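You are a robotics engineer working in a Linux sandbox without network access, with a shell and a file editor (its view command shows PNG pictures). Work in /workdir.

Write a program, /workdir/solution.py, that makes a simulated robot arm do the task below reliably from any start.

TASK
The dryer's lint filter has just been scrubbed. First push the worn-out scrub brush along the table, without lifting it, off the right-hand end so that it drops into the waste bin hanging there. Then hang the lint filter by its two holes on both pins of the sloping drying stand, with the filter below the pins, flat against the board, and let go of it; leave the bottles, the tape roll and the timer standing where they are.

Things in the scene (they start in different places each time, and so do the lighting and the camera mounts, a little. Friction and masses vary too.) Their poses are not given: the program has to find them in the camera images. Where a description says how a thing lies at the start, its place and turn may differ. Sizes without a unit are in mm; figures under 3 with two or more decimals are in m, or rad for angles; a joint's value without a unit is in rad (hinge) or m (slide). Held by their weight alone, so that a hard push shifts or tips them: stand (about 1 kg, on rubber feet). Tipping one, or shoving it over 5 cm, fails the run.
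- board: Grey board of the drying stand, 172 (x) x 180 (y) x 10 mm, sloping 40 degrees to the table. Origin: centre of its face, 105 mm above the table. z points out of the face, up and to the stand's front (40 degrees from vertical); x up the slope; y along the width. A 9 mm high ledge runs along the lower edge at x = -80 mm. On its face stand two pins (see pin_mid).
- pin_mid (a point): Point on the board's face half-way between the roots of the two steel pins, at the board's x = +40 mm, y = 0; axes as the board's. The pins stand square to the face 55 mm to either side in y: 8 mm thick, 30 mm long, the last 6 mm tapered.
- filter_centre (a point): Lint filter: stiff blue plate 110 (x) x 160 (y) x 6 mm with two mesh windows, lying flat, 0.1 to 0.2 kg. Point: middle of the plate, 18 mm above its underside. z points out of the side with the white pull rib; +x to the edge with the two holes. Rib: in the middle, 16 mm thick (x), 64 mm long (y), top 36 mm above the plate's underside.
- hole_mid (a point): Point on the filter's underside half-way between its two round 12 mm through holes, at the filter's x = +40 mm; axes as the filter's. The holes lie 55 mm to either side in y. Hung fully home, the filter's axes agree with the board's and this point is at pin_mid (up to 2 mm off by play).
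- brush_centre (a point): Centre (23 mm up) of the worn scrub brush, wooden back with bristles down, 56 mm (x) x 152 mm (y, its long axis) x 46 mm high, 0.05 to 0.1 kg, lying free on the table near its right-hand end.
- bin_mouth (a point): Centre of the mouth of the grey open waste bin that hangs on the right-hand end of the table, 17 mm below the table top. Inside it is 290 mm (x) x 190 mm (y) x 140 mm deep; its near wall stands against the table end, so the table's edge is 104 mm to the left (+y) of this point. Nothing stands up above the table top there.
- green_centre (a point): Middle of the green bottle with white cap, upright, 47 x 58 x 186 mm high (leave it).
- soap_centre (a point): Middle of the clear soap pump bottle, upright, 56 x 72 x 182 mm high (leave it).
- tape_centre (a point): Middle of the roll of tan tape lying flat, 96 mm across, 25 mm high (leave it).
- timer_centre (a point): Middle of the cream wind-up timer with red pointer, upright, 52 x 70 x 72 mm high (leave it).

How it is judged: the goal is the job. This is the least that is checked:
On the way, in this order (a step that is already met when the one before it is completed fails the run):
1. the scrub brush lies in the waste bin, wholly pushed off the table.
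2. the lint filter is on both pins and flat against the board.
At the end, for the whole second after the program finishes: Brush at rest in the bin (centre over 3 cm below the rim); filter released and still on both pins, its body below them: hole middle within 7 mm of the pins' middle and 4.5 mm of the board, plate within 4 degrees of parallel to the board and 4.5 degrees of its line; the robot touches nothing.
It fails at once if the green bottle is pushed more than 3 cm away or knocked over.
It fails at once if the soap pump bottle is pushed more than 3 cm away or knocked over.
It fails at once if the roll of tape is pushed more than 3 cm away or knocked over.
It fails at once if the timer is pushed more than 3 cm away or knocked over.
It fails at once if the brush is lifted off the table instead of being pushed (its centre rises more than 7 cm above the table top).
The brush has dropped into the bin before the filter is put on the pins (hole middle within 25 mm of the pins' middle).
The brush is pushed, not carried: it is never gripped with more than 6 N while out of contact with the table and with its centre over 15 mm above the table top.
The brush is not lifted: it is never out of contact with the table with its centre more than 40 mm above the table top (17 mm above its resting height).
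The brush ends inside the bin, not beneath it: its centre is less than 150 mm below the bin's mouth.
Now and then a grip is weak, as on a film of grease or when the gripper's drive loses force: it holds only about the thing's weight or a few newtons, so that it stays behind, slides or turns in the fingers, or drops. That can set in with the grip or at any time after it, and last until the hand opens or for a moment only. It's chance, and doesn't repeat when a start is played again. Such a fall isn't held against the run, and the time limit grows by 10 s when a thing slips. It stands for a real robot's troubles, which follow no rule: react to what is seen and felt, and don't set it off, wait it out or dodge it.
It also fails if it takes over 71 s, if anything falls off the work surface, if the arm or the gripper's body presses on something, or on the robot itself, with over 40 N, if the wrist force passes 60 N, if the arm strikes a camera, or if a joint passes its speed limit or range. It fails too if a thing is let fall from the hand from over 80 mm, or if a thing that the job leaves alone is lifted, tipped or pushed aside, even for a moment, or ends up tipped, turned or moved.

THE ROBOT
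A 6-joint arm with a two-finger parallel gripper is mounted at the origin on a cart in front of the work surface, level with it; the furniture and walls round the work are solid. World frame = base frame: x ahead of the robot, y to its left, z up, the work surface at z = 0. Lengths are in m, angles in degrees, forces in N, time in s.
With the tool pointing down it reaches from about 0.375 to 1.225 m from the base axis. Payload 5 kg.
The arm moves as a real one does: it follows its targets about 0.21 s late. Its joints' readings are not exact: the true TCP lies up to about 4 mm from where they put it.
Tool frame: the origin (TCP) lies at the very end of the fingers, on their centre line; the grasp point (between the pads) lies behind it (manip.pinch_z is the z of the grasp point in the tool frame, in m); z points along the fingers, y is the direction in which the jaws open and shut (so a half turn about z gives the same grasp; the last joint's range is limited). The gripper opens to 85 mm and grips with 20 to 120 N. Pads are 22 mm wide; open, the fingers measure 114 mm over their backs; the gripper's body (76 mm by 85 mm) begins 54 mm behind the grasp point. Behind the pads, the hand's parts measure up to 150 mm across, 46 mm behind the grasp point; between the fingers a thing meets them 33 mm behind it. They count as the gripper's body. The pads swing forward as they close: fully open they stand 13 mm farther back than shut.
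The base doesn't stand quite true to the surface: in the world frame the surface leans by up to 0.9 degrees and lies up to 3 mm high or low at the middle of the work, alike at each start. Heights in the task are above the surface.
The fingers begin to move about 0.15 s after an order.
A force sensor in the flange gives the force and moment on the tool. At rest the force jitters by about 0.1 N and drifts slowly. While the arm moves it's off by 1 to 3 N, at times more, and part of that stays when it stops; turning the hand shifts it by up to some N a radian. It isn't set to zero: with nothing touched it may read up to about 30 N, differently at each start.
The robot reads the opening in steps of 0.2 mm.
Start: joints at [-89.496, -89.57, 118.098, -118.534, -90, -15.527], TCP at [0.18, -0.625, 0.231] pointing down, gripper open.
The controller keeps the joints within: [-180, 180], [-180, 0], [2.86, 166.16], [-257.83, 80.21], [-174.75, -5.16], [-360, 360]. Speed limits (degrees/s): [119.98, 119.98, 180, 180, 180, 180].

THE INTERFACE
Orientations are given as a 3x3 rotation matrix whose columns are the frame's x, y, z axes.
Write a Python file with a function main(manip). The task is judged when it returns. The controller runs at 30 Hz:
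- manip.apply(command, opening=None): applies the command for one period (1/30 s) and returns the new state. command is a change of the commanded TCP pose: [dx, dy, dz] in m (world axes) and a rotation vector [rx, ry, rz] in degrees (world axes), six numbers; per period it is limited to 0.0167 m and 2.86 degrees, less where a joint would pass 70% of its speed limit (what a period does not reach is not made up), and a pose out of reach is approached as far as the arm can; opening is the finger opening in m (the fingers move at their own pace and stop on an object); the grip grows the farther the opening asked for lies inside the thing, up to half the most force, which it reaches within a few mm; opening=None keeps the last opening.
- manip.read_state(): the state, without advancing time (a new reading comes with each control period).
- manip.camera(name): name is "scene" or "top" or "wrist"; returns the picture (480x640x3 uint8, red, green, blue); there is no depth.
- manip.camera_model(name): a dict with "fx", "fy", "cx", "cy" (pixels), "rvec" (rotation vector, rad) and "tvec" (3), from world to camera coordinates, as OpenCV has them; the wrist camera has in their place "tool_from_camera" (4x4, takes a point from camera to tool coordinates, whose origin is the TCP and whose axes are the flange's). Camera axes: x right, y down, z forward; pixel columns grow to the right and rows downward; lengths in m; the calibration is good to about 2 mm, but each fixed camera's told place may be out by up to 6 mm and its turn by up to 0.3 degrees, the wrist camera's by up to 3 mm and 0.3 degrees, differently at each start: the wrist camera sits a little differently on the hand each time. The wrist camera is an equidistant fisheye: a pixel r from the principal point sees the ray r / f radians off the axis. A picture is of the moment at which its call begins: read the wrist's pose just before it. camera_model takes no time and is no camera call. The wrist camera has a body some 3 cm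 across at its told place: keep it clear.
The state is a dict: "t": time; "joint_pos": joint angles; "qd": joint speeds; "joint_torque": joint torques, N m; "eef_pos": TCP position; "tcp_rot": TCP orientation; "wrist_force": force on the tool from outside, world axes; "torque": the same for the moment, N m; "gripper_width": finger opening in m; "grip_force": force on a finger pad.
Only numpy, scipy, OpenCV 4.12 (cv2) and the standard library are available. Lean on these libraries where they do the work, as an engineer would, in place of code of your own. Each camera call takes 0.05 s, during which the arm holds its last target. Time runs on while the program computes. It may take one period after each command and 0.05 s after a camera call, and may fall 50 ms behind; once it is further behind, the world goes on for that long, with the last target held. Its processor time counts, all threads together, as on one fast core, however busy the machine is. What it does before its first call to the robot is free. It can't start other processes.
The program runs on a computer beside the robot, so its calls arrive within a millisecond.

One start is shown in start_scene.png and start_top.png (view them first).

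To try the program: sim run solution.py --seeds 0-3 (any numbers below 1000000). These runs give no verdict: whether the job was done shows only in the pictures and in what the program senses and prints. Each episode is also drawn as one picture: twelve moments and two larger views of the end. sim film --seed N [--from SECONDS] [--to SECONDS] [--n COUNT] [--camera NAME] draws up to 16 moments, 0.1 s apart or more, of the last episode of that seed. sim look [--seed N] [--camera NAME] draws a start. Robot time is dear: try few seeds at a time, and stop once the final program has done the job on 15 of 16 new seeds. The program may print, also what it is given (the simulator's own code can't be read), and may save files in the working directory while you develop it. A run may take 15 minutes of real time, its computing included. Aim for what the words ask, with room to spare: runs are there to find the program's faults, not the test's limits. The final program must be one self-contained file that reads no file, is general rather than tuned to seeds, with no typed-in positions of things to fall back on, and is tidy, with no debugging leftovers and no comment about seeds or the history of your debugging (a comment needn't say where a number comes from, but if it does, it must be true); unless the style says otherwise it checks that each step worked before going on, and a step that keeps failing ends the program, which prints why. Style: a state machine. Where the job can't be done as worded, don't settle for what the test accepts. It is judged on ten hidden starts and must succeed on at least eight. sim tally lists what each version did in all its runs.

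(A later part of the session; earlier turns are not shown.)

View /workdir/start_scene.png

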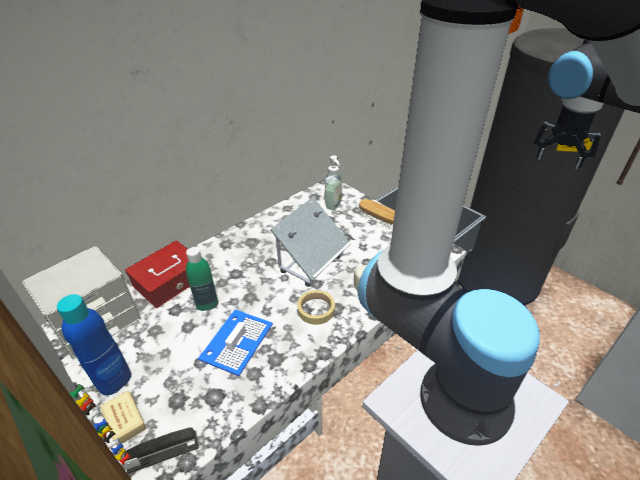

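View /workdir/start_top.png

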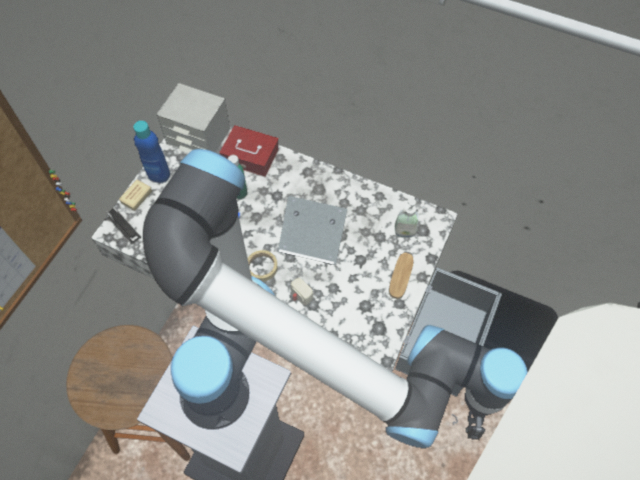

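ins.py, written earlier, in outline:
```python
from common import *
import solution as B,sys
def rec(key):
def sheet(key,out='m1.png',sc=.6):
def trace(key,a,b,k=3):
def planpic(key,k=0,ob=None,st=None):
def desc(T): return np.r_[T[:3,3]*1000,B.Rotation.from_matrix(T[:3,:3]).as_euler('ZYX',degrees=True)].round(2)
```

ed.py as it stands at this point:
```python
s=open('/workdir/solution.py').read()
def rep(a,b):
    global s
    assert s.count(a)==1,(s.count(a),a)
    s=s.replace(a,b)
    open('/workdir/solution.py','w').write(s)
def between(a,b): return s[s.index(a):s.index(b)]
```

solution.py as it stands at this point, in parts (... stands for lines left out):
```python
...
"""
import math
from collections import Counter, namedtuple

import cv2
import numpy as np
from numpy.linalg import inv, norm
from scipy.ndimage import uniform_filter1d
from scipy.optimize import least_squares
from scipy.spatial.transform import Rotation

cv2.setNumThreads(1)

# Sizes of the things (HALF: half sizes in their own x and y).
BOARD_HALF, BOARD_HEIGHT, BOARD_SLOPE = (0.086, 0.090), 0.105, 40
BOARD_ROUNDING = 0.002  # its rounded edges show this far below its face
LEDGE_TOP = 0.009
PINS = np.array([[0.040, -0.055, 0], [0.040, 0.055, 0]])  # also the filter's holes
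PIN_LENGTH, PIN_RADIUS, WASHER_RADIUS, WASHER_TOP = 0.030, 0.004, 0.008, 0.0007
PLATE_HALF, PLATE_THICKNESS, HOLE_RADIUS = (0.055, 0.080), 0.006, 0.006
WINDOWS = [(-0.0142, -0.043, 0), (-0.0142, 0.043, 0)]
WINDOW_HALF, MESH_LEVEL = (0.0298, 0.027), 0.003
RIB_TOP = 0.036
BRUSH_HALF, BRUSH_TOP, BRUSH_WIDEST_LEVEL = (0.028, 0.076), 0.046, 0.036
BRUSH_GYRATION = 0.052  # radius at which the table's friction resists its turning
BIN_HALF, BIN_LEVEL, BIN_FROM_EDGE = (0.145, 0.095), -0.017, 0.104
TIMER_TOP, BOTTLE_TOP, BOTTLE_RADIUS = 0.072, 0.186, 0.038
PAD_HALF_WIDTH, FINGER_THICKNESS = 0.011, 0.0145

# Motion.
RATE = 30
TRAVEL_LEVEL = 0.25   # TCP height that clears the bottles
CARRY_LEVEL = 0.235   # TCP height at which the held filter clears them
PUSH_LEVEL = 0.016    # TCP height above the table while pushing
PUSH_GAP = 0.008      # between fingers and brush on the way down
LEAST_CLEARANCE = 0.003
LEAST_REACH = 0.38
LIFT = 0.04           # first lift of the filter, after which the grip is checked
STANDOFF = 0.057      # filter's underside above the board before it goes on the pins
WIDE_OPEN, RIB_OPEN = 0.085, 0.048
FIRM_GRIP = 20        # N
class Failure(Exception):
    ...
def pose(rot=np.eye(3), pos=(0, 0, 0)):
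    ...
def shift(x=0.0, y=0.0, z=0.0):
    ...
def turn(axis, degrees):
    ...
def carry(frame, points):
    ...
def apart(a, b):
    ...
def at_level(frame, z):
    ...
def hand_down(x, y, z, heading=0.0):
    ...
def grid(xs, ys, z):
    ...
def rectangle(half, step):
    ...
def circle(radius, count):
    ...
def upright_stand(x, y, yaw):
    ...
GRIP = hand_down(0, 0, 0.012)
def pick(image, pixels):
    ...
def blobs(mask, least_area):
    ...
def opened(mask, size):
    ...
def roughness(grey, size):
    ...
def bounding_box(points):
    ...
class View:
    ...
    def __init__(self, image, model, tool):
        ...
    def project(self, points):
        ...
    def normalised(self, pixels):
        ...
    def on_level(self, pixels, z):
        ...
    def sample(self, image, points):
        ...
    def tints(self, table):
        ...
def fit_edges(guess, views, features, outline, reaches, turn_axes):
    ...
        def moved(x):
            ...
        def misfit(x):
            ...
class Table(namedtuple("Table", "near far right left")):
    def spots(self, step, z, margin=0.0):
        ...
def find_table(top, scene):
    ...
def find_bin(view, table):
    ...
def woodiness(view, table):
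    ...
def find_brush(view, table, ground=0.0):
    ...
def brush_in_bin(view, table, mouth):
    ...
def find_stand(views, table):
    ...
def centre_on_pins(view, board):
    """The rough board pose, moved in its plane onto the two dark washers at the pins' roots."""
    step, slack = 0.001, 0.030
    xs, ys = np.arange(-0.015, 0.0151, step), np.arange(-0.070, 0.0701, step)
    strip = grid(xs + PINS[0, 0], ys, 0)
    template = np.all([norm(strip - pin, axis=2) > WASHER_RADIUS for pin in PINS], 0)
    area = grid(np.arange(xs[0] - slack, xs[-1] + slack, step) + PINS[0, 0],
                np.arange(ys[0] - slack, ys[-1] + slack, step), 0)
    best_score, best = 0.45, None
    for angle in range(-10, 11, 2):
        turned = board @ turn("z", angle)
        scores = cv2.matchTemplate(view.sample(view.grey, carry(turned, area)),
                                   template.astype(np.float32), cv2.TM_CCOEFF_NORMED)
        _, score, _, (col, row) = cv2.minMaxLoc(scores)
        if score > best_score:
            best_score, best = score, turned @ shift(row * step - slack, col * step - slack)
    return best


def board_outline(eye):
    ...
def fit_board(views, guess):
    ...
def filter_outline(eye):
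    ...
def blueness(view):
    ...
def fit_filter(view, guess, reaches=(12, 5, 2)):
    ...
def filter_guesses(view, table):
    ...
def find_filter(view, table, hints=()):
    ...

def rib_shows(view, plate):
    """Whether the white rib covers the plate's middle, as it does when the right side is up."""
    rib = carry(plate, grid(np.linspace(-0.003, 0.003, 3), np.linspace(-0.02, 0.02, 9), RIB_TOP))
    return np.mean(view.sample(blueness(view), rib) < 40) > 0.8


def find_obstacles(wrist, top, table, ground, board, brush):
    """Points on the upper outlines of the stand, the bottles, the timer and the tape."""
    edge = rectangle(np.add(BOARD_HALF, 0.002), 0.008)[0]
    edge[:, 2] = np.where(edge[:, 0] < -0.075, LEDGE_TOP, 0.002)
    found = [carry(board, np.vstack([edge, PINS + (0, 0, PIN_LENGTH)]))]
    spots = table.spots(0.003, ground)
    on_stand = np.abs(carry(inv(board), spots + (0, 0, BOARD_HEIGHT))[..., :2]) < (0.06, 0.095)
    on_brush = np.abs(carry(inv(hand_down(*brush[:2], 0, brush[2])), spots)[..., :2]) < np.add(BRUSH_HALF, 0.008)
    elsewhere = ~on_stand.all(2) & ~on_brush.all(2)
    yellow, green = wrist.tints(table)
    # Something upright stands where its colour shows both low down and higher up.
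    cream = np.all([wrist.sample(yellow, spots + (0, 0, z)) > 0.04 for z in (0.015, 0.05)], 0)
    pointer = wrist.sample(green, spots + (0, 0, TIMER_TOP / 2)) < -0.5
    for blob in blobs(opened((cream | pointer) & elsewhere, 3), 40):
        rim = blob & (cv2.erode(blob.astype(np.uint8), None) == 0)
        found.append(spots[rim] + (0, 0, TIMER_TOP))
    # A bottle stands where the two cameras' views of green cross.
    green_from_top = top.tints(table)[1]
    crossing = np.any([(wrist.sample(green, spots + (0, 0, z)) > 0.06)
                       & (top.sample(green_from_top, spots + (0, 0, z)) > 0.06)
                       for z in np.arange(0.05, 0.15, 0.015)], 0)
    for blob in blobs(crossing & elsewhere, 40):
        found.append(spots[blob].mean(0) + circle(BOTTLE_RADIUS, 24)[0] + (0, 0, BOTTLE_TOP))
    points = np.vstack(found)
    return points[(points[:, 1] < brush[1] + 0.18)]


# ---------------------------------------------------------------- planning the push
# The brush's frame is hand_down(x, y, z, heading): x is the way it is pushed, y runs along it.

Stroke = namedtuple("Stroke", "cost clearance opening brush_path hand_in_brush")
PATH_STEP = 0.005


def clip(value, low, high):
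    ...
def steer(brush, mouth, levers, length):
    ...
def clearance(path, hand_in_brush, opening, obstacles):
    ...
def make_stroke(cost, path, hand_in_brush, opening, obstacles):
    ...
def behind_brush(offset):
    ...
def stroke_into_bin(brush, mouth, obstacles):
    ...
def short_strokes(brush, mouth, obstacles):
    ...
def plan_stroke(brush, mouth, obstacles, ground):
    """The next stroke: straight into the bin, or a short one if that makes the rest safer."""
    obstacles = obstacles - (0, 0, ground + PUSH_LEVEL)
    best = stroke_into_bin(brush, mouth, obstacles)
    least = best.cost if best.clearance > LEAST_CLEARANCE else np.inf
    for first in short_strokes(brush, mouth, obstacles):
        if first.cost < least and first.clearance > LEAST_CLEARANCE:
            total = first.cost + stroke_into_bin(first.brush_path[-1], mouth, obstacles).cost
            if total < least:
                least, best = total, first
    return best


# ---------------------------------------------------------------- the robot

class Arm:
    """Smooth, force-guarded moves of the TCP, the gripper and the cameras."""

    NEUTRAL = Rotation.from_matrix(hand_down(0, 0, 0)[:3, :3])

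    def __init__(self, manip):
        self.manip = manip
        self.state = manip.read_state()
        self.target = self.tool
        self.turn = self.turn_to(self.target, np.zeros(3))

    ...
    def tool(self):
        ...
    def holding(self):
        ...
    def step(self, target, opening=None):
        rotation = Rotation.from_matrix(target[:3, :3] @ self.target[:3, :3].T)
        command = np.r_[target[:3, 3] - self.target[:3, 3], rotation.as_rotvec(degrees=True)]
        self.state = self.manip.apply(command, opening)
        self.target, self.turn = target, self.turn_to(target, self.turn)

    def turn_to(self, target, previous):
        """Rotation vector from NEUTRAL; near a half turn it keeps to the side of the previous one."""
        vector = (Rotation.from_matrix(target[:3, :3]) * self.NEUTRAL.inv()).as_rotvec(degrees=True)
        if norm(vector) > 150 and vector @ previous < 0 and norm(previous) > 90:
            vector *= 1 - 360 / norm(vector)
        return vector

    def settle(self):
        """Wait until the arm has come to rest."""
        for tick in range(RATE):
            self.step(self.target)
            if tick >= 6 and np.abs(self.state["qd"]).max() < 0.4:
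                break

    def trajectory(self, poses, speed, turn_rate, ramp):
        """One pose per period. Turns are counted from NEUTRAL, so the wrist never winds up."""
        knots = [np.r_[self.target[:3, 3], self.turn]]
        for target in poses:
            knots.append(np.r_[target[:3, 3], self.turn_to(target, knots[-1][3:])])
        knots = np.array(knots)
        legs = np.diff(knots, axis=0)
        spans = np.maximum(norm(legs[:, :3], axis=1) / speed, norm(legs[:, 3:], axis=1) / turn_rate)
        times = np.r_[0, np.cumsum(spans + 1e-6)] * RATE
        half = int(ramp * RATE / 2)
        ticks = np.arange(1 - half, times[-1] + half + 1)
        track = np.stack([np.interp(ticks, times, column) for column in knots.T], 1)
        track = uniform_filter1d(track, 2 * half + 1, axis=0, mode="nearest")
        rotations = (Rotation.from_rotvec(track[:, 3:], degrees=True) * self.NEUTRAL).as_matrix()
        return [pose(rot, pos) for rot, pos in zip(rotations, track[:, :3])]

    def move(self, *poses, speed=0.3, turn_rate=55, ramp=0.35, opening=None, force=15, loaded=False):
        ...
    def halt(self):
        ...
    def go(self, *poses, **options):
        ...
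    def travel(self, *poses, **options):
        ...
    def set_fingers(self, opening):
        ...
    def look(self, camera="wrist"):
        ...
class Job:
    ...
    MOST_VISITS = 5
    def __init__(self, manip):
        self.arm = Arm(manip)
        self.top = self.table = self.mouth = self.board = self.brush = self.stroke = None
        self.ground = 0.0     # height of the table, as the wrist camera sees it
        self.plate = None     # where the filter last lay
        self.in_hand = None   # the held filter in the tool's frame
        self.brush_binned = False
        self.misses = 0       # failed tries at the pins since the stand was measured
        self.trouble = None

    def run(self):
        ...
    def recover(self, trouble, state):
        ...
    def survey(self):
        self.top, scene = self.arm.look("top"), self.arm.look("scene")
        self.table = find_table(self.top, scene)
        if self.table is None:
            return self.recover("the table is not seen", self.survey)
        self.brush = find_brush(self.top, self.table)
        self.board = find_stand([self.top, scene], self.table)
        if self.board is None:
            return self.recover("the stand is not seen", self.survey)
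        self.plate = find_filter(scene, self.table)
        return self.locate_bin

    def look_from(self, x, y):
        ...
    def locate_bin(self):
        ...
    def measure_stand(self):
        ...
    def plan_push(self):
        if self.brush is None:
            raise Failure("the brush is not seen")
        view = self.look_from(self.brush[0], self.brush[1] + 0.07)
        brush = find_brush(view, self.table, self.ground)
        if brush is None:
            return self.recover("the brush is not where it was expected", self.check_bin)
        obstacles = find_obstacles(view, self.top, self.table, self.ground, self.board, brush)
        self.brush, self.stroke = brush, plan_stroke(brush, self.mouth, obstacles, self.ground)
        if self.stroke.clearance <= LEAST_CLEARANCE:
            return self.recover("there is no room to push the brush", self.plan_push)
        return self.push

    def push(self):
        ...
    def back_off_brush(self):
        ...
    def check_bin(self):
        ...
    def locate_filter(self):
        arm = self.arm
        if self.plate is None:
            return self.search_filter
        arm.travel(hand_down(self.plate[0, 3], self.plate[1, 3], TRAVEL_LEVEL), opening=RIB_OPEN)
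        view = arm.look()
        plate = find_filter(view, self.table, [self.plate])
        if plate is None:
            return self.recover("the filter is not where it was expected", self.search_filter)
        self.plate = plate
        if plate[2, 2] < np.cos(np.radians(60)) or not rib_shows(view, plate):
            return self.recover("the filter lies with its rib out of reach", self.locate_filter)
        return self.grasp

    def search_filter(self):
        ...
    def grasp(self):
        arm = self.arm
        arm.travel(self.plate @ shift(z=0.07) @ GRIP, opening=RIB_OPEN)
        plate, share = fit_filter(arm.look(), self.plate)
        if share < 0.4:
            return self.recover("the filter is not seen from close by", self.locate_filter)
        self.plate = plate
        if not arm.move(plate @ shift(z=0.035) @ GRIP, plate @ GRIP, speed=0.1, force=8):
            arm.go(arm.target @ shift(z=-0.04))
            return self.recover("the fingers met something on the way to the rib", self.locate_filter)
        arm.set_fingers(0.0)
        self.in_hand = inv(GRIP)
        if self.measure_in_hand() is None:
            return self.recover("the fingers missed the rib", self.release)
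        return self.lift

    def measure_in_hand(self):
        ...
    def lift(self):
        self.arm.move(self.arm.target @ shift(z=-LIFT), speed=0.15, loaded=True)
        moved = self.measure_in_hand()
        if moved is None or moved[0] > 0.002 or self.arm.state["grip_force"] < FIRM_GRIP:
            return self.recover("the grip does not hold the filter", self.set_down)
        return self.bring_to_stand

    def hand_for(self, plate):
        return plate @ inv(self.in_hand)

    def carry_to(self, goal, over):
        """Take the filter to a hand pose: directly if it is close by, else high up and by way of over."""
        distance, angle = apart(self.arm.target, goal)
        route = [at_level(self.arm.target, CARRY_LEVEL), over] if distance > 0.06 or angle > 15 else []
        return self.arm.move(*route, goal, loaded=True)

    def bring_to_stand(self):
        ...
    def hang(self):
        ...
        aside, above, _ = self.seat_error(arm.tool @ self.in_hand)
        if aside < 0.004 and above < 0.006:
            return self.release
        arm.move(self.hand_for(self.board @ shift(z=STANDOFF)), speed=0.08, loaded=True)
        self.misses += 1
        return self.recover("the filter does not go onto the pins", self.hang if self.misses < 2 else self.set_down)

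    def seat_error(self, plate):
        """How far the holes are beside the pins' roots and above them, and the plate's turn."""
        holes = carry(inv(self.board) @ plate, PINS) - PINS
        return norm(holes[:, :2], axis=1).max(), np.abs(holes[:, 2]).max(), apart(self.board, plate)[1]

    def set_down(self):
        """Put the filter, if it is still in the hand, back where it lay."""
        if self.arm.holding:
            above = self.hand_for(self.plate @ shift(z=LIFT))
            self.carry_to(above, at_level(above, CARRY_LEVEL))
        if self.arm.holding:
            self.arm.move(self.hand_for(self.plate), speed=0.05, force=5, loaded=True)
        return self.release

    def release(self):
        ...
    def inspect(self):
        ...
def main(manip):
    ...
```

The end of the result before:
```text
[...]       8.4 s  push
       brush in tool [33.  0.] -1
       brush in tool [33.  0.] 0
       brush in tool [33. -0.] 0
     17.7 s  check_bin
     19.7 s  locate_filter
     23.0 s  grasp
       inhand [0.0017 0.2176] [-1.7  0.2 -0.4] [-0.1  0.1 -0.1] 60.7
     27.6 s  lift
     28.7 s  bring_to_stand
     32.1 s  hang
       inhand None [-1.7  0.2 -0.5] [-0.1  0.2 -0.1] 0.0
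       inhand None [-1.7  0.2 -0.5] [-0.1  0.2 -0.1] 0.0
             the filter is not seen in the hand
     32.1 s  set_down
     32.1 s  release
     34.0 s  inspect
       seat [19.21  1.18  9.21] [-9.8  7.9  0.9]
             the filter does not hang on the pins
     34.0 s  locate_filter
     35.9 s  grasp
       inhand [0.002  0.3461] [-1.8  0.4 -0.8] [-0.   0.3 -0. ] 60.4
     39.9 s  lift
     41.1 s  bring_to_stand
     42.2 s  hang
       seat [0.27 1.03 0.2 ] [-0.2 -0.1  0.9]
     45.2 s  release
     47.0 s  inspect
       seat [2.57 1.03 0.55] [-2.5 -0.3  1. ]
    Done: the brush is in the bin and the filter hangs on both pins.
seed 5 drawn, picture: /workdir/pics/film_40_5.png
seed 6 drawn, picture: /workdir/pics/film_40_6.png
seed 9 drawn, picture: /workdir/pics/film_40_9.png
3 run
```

```bash
cd /workdir; sim film --seed 5 --from 25.8 --to 28 --n 12; sim film --seed 6 --from 27.8 --to 30 --n 12 --camera scene;  python3 -c "
from ins import *
sheet(261658); trace(261658,25.5,27.6,2)"
```

View /workdir/m1.png

View /workdir/pics/film_40_6.png

```text
picture: /workdir/pics/part_1_5.png
picture: /workdir/pics/part_2_6.png
25.50 [368.85 280.24 126.29] [0. 0. 0.] w 15.0 g 58.4
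25.57 [369.07 280.28 145.5 ] [0.62 1.89 0.26] w 15.0 g 58.4
25.63 [369.43 279.88 164.73] [0.24 1.37 0.01] w 15.0 g 58.5
25.70 [370.36 278.15 182.8 ] [0.41 2.13 1.32] w 15.0 g 58.5
25.77 [372.24 274.29 198.68] [-0.46  2.03  1.78] w 15.0 g 58.5
25.83 [375.42 267.82 211.7 ] [-1.17  2.13  1.33] w 15.0 g 58.5
25.90 [380.18 258.49 221.52] [-1.84  2.28  1.17] w 15.0 g 58.5
25.97 [386.46 246.27 227.97] [-1.19  1.54  1.75] w 15.0 g 58.5
26.03 [393.95 231.79 231.73] [-1.65  2.23  2.54] w 15.0 g 58.5
26.10 [402.28 215.92 233.96] [-1.68  1.49  1.58] w 15.0 g 58.5
26.17 [411.04 199.21 235.26] [-2.69  1.99  2.06] w 15.0 g 58.5
26.23 [420.04 182.06 236.08] [-1.    2.48  0.73] w 15.0 g 58.5
26.30 [429.16 164.64 236.66] [-1.96  1.92  1.89] w 16.3 g 0.0
26.37 [438.39 147.08 237.19] [-1.43  2.49  1.62] w 19.0 g 0.0
26.43 [447.63 129.45 237.64] [-2.65  1.89  0.29] w 19.0 g 0.0
26.50 [456.83 111.79 237.97] [-1.68  2.58  1.61] w 19.0 g 0.0
26.57 [466.06  94.11 238.31] [-1.68  2.21  1.54] w 19.0 g 0.0
26.63 [475.29  76.41 238.57] [-2.33  2.26  0.92] w 13.2 g 0.0
26.70 [484.51  58.69 238.91] [-3.24  2.02  1.02] w 3.1 g 0.0
26.77 [492.14  43.39 239.14] [-1.36 -2.    0.69] w 0.0 g 0.0
26.83 [493.99  38.39 239.08] [-2.71 -1.99  1.32] w 0.0 g 0.0
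26.90 [491.38  43.72 238.86] [-1.83  0.46  1.18] w 0.0 g 0.0
26.97 [487.5   52.33 238.84] [-2.8   1.6   1.59] w 0.0 g 0.0
27.03 [484.47  58.84 238.9 ] [-2.09  1.65  1.39] w 0.0 g 0.0
27.10 [482.51  62.81 238.85] [-2.22  1.01  2.09] w 0.0 g 0.0
27.17 [481.34  65.04 238.84] [-2.41  1.23  1.78] w 0.0 g 0.0
27.23 [480.68  66.24 238.82] [-2.81  0.85  1.84] w 0.0 g 0.0
27.30 [480.31  66.87 238.79] [-3.03  1.18  1.67] w 0.0 g 0.0
27.37 [480.13  67.19 238.79] [-2.73  0.9   1.6 ] w 0.0 g 0.0
27.43 [480.03  67.36 238.78] [-2.5   0.7   1.54] w 0.0 g 0.0
27.50 [479.96  67.45 238.76] [-2.64  0.76  1.81] w 0.0 g 0.0
27.57 [479.93  67.5  238.75] [-2.46  0.9   2.04] w 0.0 g 0.0
```

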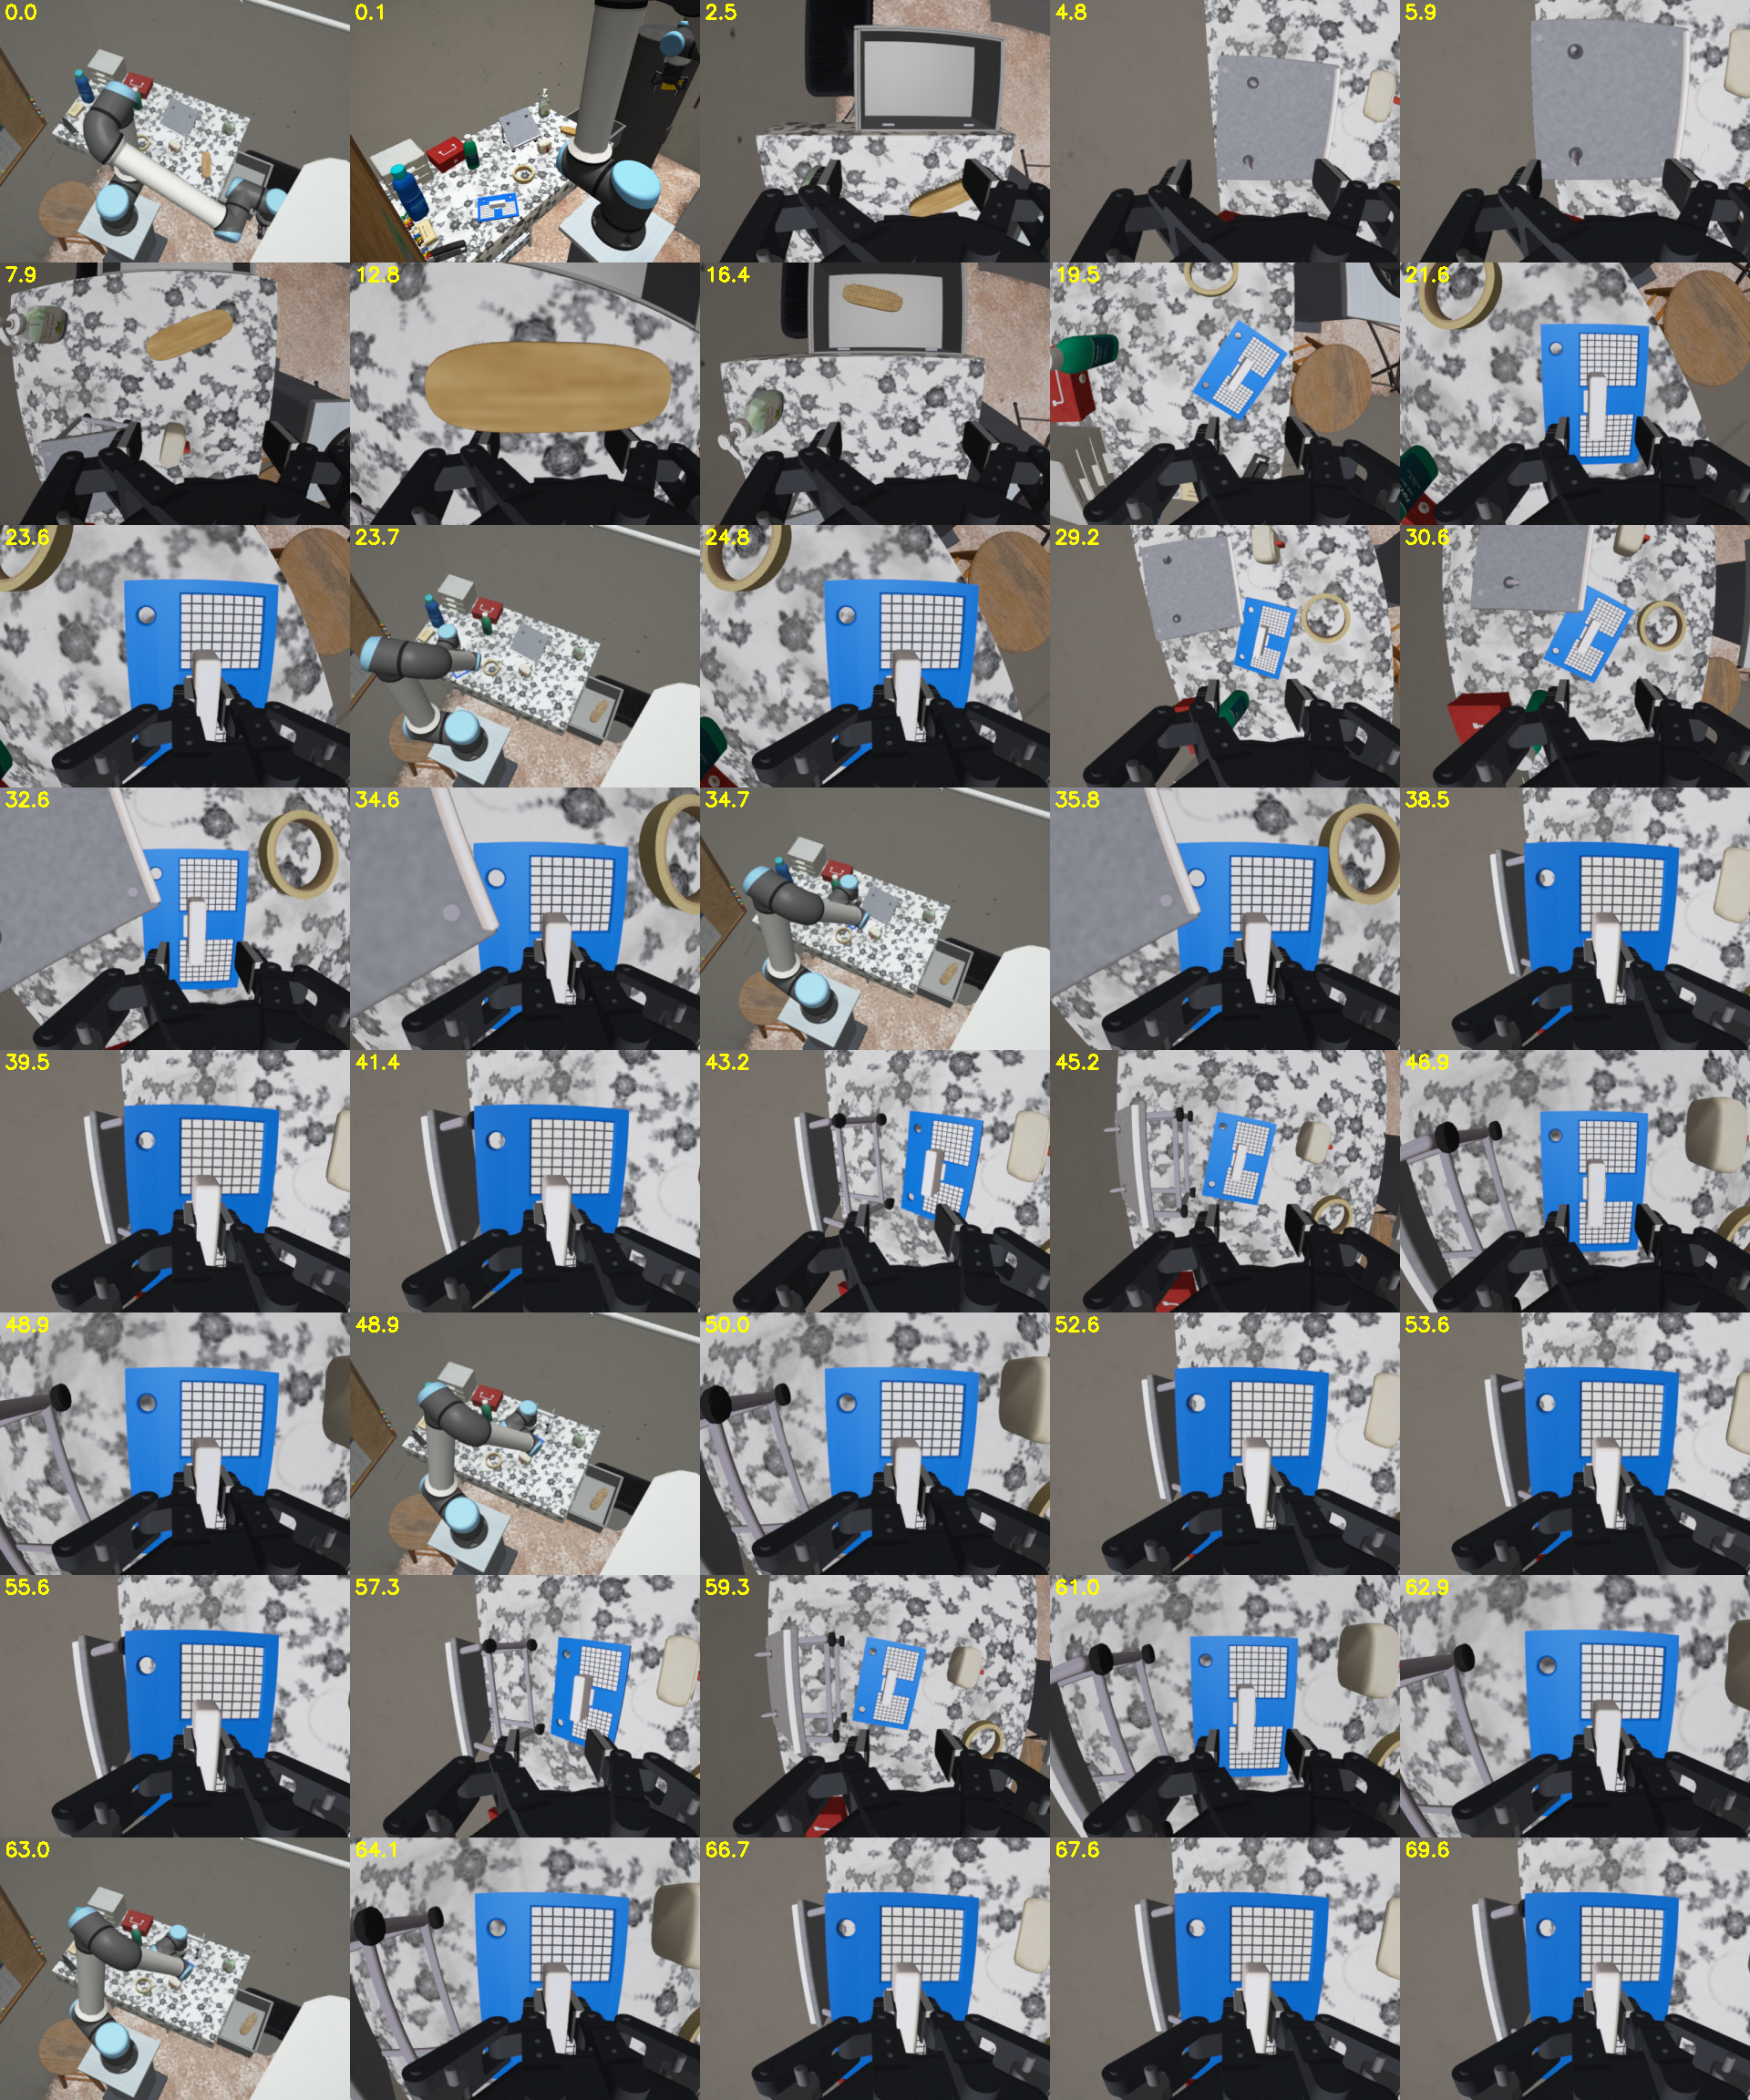

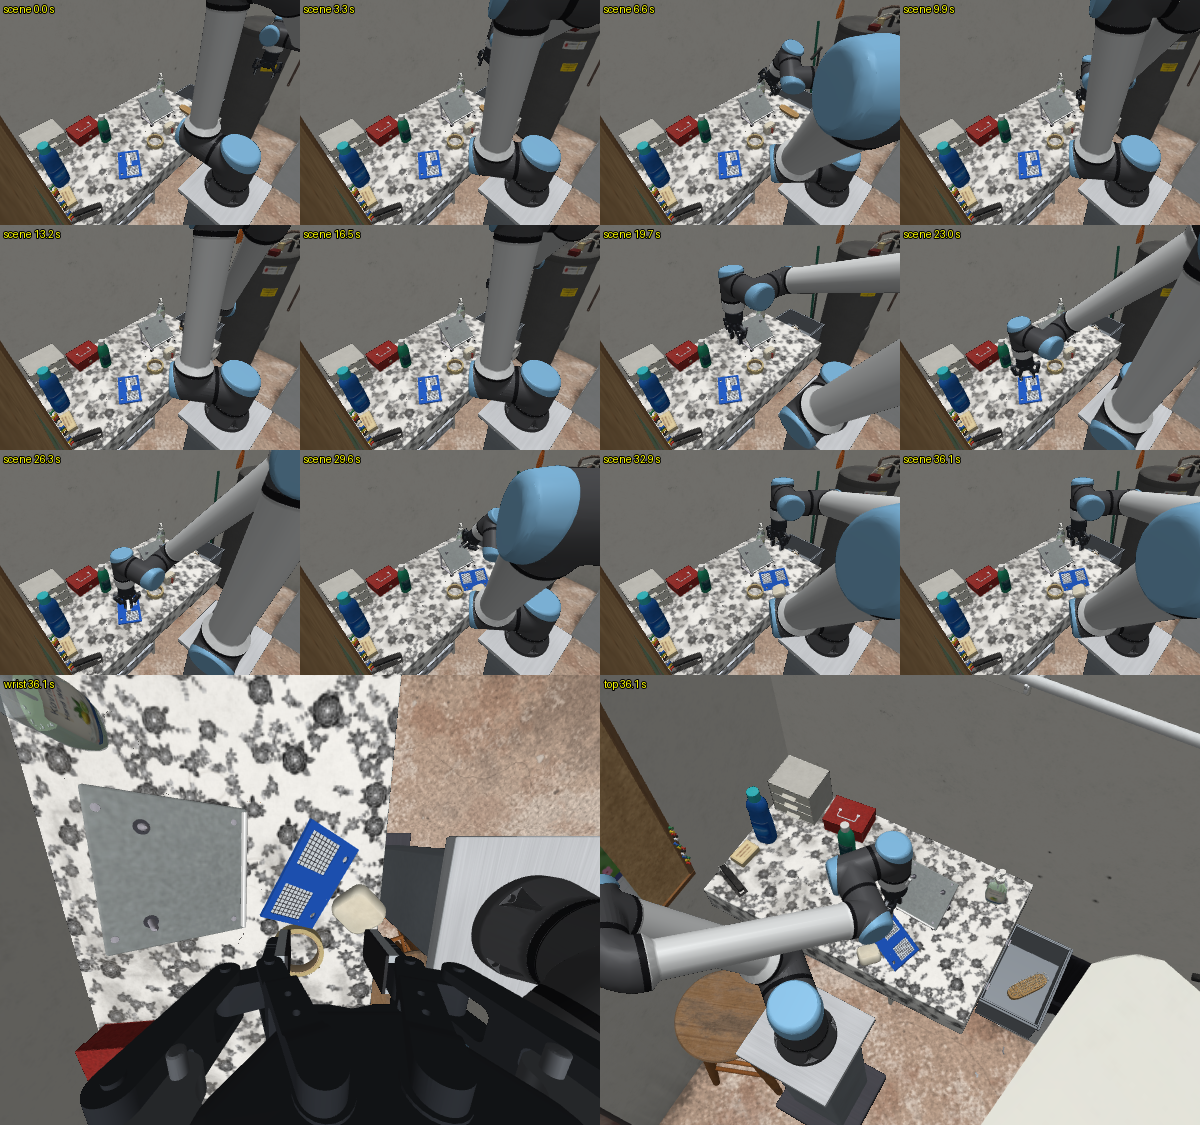

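```bash
cd /workdir; python3 - <<'E'
from ed import *
import ed
rep('''        turned = board @ turn("z", angle)
''','''        turned = pose((turn("z", angle) @ board)[:3, :3], board[:3, 3])
''')
# obstacles
rep(between("def find_obstacles","# ---------------------------------------------------------------- planning the push"),'''def stand_points(board):
    """Points that cover the top of the stand: face, ledge and pin tips."""
    face = grid(*(np.linspace(-half - 0.002, half + 0.002, 19) for half in BOARD_HALF), 0.002)
    face[:2, :, 2] = LEDGE_TOP
    return carry(board, np.vstack([face.reshape(-1, 3), PINS + (0, 0, PIN_LENGTH)]))


def on_stand(board, spots):
    return np.all(np.abs(carry(inv(board), spots + (0, 0, BOARD_HEIGHT))[..., :2]) < (0.06, 0.095), -1)


def find_bottles(views, table, ground, board):
    """A ring of points round the top of each bottle, which stands where two views of green cross."""
    spots = table.spots(0.004, ground)
    greens = [view.tints(table)[1] for view in views]
    crossing = np.any([np.all([view.sample(green, spots + (0, 0, z)) > 0.06 for view, green in zip(views, greens)], 0)
                       for z in np.arange(0.05, 0.15, 0.015)], 0)
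    return [spots[blob].mean(0) + circle(BOTTLE_RADIUS, 24)[0] + (0, 0, BOTTLE_TOP)
            for blob in blobs(crossing & ~on_stand(board, spots), 25)]


def find_low_things(view, table, ground, board, brush):
    """Outlines, at the timer's height, of the warm-coloured things other than the brush."""
    spots = table.spots(0.003, ground)
    from_brush = carry(inv(hand_down(*brush[:2], 0, brush[2])), spots)[..., :2]
    elsewhere = ~on_stand(board, spots) & np.any(np.abs(from_brush) > np.add(BRUSH_HALF, 0.008), -1)
    yellow, green = view.tints(table)
    # Something upright stands where its colour shows both low down and higher up.
    cream = np.all([view.sample(yellow, spots + (0, 0, z)) > 0.04 for z in (0.015, 0.05)], 0)
    pointer = view.sample(green, spots + (0, 0, TIMER_TOP / 2)) < -0.5
    return [spots[blob & (cv2.erode(blob.astype(np.uint8), None) == 0)] + (0, 0, TIMER_TOP)
            for blob in blobs(opened((cream | pointer) & elsewhere, 3), 40)]


''')
rep("    obstacles = obstacles - (0, 0, ground + PUSH_LEVEL)\n","    obstacles = obstacles[obstacles[:, 1] < brush[1] + 0.16] - (0, 0, ground + PUSH_LEVEL)\n")
rep('''        obstacles = find_obstacles(view, self.top, self.table, self.ground, self.board, brush)
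''','''        self.bottles = find_bottles([view, self.top], self.table, self.ground, self.board)
        obstacles = np.vstack([stand_points(self.board), *self.bottles,
                               *find_low_things(view, self.table, self.ground, self.board, brush)])
''')
rep("# ---------------------------------------------------------------- the robot",'''# ---------------------------------------------------------------- planning the carry

def load_points():
    """Points under the held filter and the hand's outer parts, in the filter's frame."""
    plate = grid(*(np.linspace(-half, half, 7) for half in PLATE_HALF), 0).reshape(-1, 3)
    knuckles_and_camera = [(0, 0.065, -0.057), (0, -0.065, -0.057), (0.085, -0.016, -0.12)]
    wrist = circle(0.05, 8)[0] - (0, 0, 0.16)
    return np.vstack([plate, carry(GRIP, np.vstack([knuckles_and_camera, wrist]))])


def plan_carry(start, goal, obstacles, floor):
    """Filter poses from start to goal, level and as low as may be, so that a fall does little harm.

    The filter keeps above the height floor and over or round the obstacle points.
    """
    share = np.linspace(0, 1, 17)
    (yaw0, *tilt0), (yaw1, *tilt1) = Rotation.from_matrix([start[:3, :3], goal[:3, :3]]).as_euler("ZYX")
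    tilts = np.outer(np.interp(share, (0, 0.4), (1, 0)), tilt0) + np.outer(np.interp(share, (0.5, 0.9), (0, 1)), tilt1)
    rotations = Rotation.from_euler("ZYX", np.c_[np.interp(share, (0, 0.8), (yaw0, yaw1)), tilts]).as_matrix()
    loads = load_points() @ rotations.transpose(0, 2, 1)
    way = goal[:2, 3] - start[:2, 3]
    routes = []
    for bow in (0, -0.04, 0.04, -0.08):
        track = start[:2, 3] + np.outer(share, way) + np.outer(np.sin(np.pi * share), (bow, 0))
        if bow and norm(track, axis=1).min() < LEAST_REACH:
            continue
        heights = []
        for place, load in zip(track, loads):
            near = cdist(load[:, :2] + place, obstacles[:, :2]) < 0.03
            rise = (obstacles[:, 2] - load[:, 2:])[near].max(initial=floor - load[:, 2].min())
            heights.append(rise + CARRY_MARGIN)
        heights = maximum_filter1d(heights, 3)
        routes.append((heights.mean() + 0.1 * abs(bow), np.c_[track, heights]))
    places = min(routes, key=lambda route: route[0])[1]
    return [pose(rot, pos) for rot, pos in zip(rotations, places)] + [goal]


def way_out(plate, board):
    """The shortest level shift that takes a filter out from under the stand (zero if it is free)."""
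    outline = carry(plate, rectangle(PLATE_HALF, 0.01)[0])
    footing = board @ turn("y", BOARD_SLOPE)
    half = np.array([0.085, 0.100])
    local = carry(inv(footing), outline)[:, :2]
    if not np.any(np.all(np.abs(local) < half, 1) & (carry(inv(board), outline)[:, 2] < -0.01)):
        return np.zeros(3)
    abreast, in_line = np.abs(local[:, 1]) < half[1], np.abs(local[:, 0]) < half[0]
    shifts = [(-half[0] - local[abreast, 0].max(), 0, 0),
              (0, half[1] - local[in_line, 1].min(), 0), (0, -half[1] - local[in_line, 1].max(), 0)]
    return footing[:3, :3] @ min(shifts, key=norm)


# ---------------------------------------------------------------- the robot''')
rep("from scipy.ndimage import uniform_filter1d","from scipy.ndimage import maximum_filter1d, uniform_filter1d")
rep("from scipy.spatial.transform","from scipy.spatial.distance import cdist\nfrom scipy.spatial.transform")
rep("CARRY_LEVEL = 0.235   # TCP height at which the held filter clears them","CARRY_MARGIN = 0.022  # between the carried filter and what it passes over")
# simple turn handling
rep("        self.turn = self.turn_to(self.target, np.zeros(3))\n","")
rep(between("        self.target, self.turn = target","    def settle"),"        self.target = target\n\n")
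rep(between("        knots = [np.r_[self.target","        legs = np.diff"),'''        poses = np.array([self.target, *poses])
        turns = (Rotation.from_matrix(poses[:, :3, :3]) * self.NEUTRAL.inv()).as_rotvec(degrees=True)
        knots = np.c_[poses[:, :3, 3], turns]
''')
rep('''        if plate[2, 2] < np.cos(np.radians(60)) or not rib_shows(view, plate):
            return self.recover("the filter lies with its rib out of reach", self.locate_filter)
        return self.grasp
''','''        if plate[2, 2] < 0.5 or apart(plate, np.eye(4))[1] > 170 or not rib_shows(view, plate):
            return self.recover("the filter lies with its rib out of reach", self.locate_filter)
        self.bottles += find_bottles([view, self.scene], self.table, self.ground, self.board)
        return self.grasp
''')
rep('''        self.top, scene = self.arm.look("top"), self.arm.look("scene")
        self.table = find_table(self.top, scene)''','''        self.top, self.scene = self.arm.look("top"), self.arm.look("scene")
        self.table = find_table(self.top, self.scene)''')
rep("find_stand([self.top, scene]","find_stand([self.top, self.scene]")
rep("find_filter(scene, self.table)","find_filter(self.scene, self.table)")
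rep("        self.top = self.table = self.mouth = self.board = self.brush = self.stroke = None\n","        self.top = self.scene = None  # the fixed cameras' first pictures\n        self.table = self.mouth = self.board = self.brush = self.stroke = None\n        self.bottles = []\n")
rep('''        self.arm.move(self.arm.target @ shift(z=-LIFT), speed=0.15, loaded=True)
''','''        arm = self.arm
        out = way_out(self.plate, self.board)
        if out.any():
            arm.move(shift(z=0.005) @ arm.target, shift(*out + (0, 0, 0.005)) @ arm.target,
                     speed=0.08, force=6, loaded=True)
            self.plate = shift(*out) @ self.plate
        arm.move(arm.target @ shift(z=-LIFT), speed=0.15, force=8, loaded=True)
''')
rep('self.arm.state["grip_force"] < FIRM','arm.state["grip_force"] < FIRM')
rep(between("    def carry_to","    def seat_error"),'''    def carry_to(self, goal):
        """Take the held filter to a pose; True if it gets there."""
        start = self.arm.target @ self.in_hand
        distance, angle = apart(start, goal)
        route = [goal]
        if distance > 0.06 or angle > 15:
            # Unless both bottles have been found, one might stand anywhere.
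            centres = np.array([ring.mean(0) for ring in self.bottles]).reshape(-1, 3)
            both_found = cdist(centres, centres).max(initial=0) > 0.2
            route = plan_carry(start, goal, np.vstack([stand_points(self.board), *self.bottles]),
                               self.ground + (TIMER_TOP if both_found else BOTTLE_TOP))
        return self.arm.move(*map(self.hand_for, route), speed=0.22, turn_rate=60, ramp=0.3, force=10, loaded=True)

    def bring_to_stand(self):
        if not self.carry_to(self.board @ shift(z=STANDOFF)):
            return self.recover("the filter did not get to the stand", self.set_down)
        return self.hang

    def hang(self):
        """Line the holes up over the pins, slide the filter down them and feel for the board."""
        arm = self.arm
        stopped = False
        for heights, speed, force in [([PIN_LENGTH + 0.006], 0.08, 6),
                                      ([PIN_LENGTH + 0.004, 0.003], 0.03, 5),
                                      ([-0.004], 0.006, 3)]:
            if stopped or self.measure_in_hand() is None:
                break
            stopped = not arm.move(*(self.hand_for(self.board @ shift(z=z)) for z in heights),
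                                   speed=speed, ramp=0.2, force=force, loaded=True)
        if self.measure_in_hand() is None:
            return self.recover("the filter is not seen in the hand", self.set_down)
        aside, above, _ = self.seat_error(arm.tool @ self.in_hand)
        if aside < 0.004 and above < 0.006 and (stopped or arm.state["grip_force"] < FIRM_GRIP):
            return self.release
        arm.move(self.hand_for(self.board @ shift(z=STANDOFF)), speed=0.08, loaded=True)
        self.misses += 1
        return self.recover("the filter does not seat on the pins", self.hang if self.misses < 2 else self.set_down)

''')
rep('''            above = self.hand_for(self.plate @ shift(z=LIFT))
            self.carry_to(above, at_level(above, CARRY_LEVEL))
''','''            self.carry_to(self.plate @ shift(z=LIFT))
''')
E
cat > t10.py <<'E'
from ins import *
import time
o=[]
for key in (255741,251997,257869,294591,266547,266819,261624,261658,287657,268744):
    P,S,PL,V=rec(key)
    tb=B.find_table(V[0],V[1]); b0=B.centre_on_pins(V[3],B.find_stand(V[:2],tb)); b=B.fit_board(V[3:5],B.fit_board([V[3]],b0)); g=b[2,3]-.105
    w=[v for v in V if v.fisheye and v.tool[1,3]>.12][0]; f=B.find_filter(w,tb); t=time.time()
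    b1=B.find_bottles([V[5],V[0]],tb,g,b); b2=B.find_bottles([w,V[1]],tb,g,b)
    r=B.plan_carry(f@B.shift(z=.04),b@B.shift(z=.057),np.vstack([B.stand_points(b),*b1,*b2]),g+.072)
    print(key,desc(b)[3:],[x.mean(0)[:2] for x in b1],[x.mean(0)[:2] for x in b2],np.array([p[2,3] for p in r]).round(3)*1e3,B.way_out(f,b),round(time.time()-t,2))
    im=draw(w,np.vstack([x-(0,0,z) for x in b2 for z in (0,.186)]+[np.zeros((1,3))]))
    for p in r[::2]: im=draw(w,B.carry(B.at_level(p,p[2,3]),B.rectangle(B.PLATE_HALF,.005)[0])*[1,1,0],im,1,(0,255,0))
    o.append(im)
cv2.imwrite('m1.png',mont(o[:9],3))
E
python3 t10.py
```

View /workdir/m1.png

```text
255741 [ 12.45 -40.    -0.  ] [array([ 0.72, -0.27])] [array([0.41, 0.26]), array([0.6 , 0.23]), array([0.55, 0.51])] [205. 205. 205. 205. 205. 205. 205. 204. 204. 204. 108. 114. 119. 124. 137. 149. 149. 145.] [0. 0. 0.] 0.24
251997 [ -0.85 -40.     0.  ] [array([ 0.68, -0.29])] [array([0.62, 0.28]), array([0.37, 0.26]), array([0.53, 0.51])] [207. 207. 207. 207. 206. 206. 206. 206.  98. 104. 110. 116. 121. 141. 141. 151. 151. 147.] [0. 0. 0.] 0.23
257869 [-14.38 -40.     0.  ] [array([ 0.7 , -0.23]), array([0.62, 0.25])] [array([0.48, 0.28]), array([0.63, 0.27]), array([0.58, 0.5 ])] [206. 206. 206. 206. 206. 206. 205. 205. 205. 103. 109. 115. 120. 125. 138. 150. 150. 146.] [0. 0. 0.] 0.2
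294591 [-13.93 -40.    -0.  ] [array([ 0.71, -0.29])] [array([0.44, 0.37]), array([0.57, 0.22]), array([0.57, 0.5 ])] [205. 205. 205. 205. 205. 205. 205. 205. 205. 209. 216. 216. 216. 124. 126. 149. 149. 145.] [0. 0. 0.] 0.2
266547 [ -9.1 -40.    0. ] [array([ 0.67, -0.32])] [array([0.61, 0.27]), array([0.44, 0.36]), array([0.53, 0.51]), array([0.62, 0.5 ]), array([0.48, 0.32])] [205. 205. 205. 205. 205. 205. 205. 205.  97. 103. 109. 115. 120. 125. 127. 149. 149. 146.] [0. 0. 0.] 0.24
266819 [-16.41 -40.    -0.  ] [array([ 0.66, -0.28])] [array([0.48, 0.33]), array([0.63, 0.25]), array([0.57, 0.51]), array([0.44, 0.37])] [206. 206. 206. 205. 205. 205. 204. 204. 204. 102. 108. 113. 119. 124. 126. 148. 148. 145.] [0. 0. 0.] 0.23
261624 [-11.75 -40.     0.  ] [array([ 0.68, -0.28])] [array([0.59, 0.25]), array([0.42, 0.32]), array([0.47, 0.3 ]), array([0.54, 0.51])] [204. 204. 204. 204. 204. 204. 204. 204. 204. 204. 108. 113. 118. 123. 125. 148. 148. 145.] [0. 0. 0.] 0.21
261658 [ -7.37 -40.     0.  ] [array([ 0.69, -0.33])] [array([0.65, 0.22]), array([0.36, 0.28])] [204. 204. 203. 203. 203. 203. 203.  89.  95. 101. 107. 112. 118. 122. 135. 147. 147. 144.] [0. 0. 0.] 0.18
287657 [ -4.15 -40.    -0.  ] [array([ 0.71, -0.31])] [array([0.4 , 0.25]), array([0.65, 0.23]), array([0.68, 0.5 ]), array([0.54, 0.51])] [206. 206. 206. 206. 206. 206. 206. 206.  98. 104. 110. 116. 121. 126. 139. 150. 150. 147.] [0. 0. 0.] 0.21
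268744 [  9.65 -40.    -0.  ] [array([ 0.66, -0.25])] [array([0.45, 0.31]), array([0.61, 0.24]), array([0.56, 0.51]), array([0.52, 0.29])] [205. 205. 205. 205. 204. 204. 204. 204. 206. 206. 206. 113. 118. 123. 136. 148. 148. 144.] [0. 0. 0.] 0.17
```

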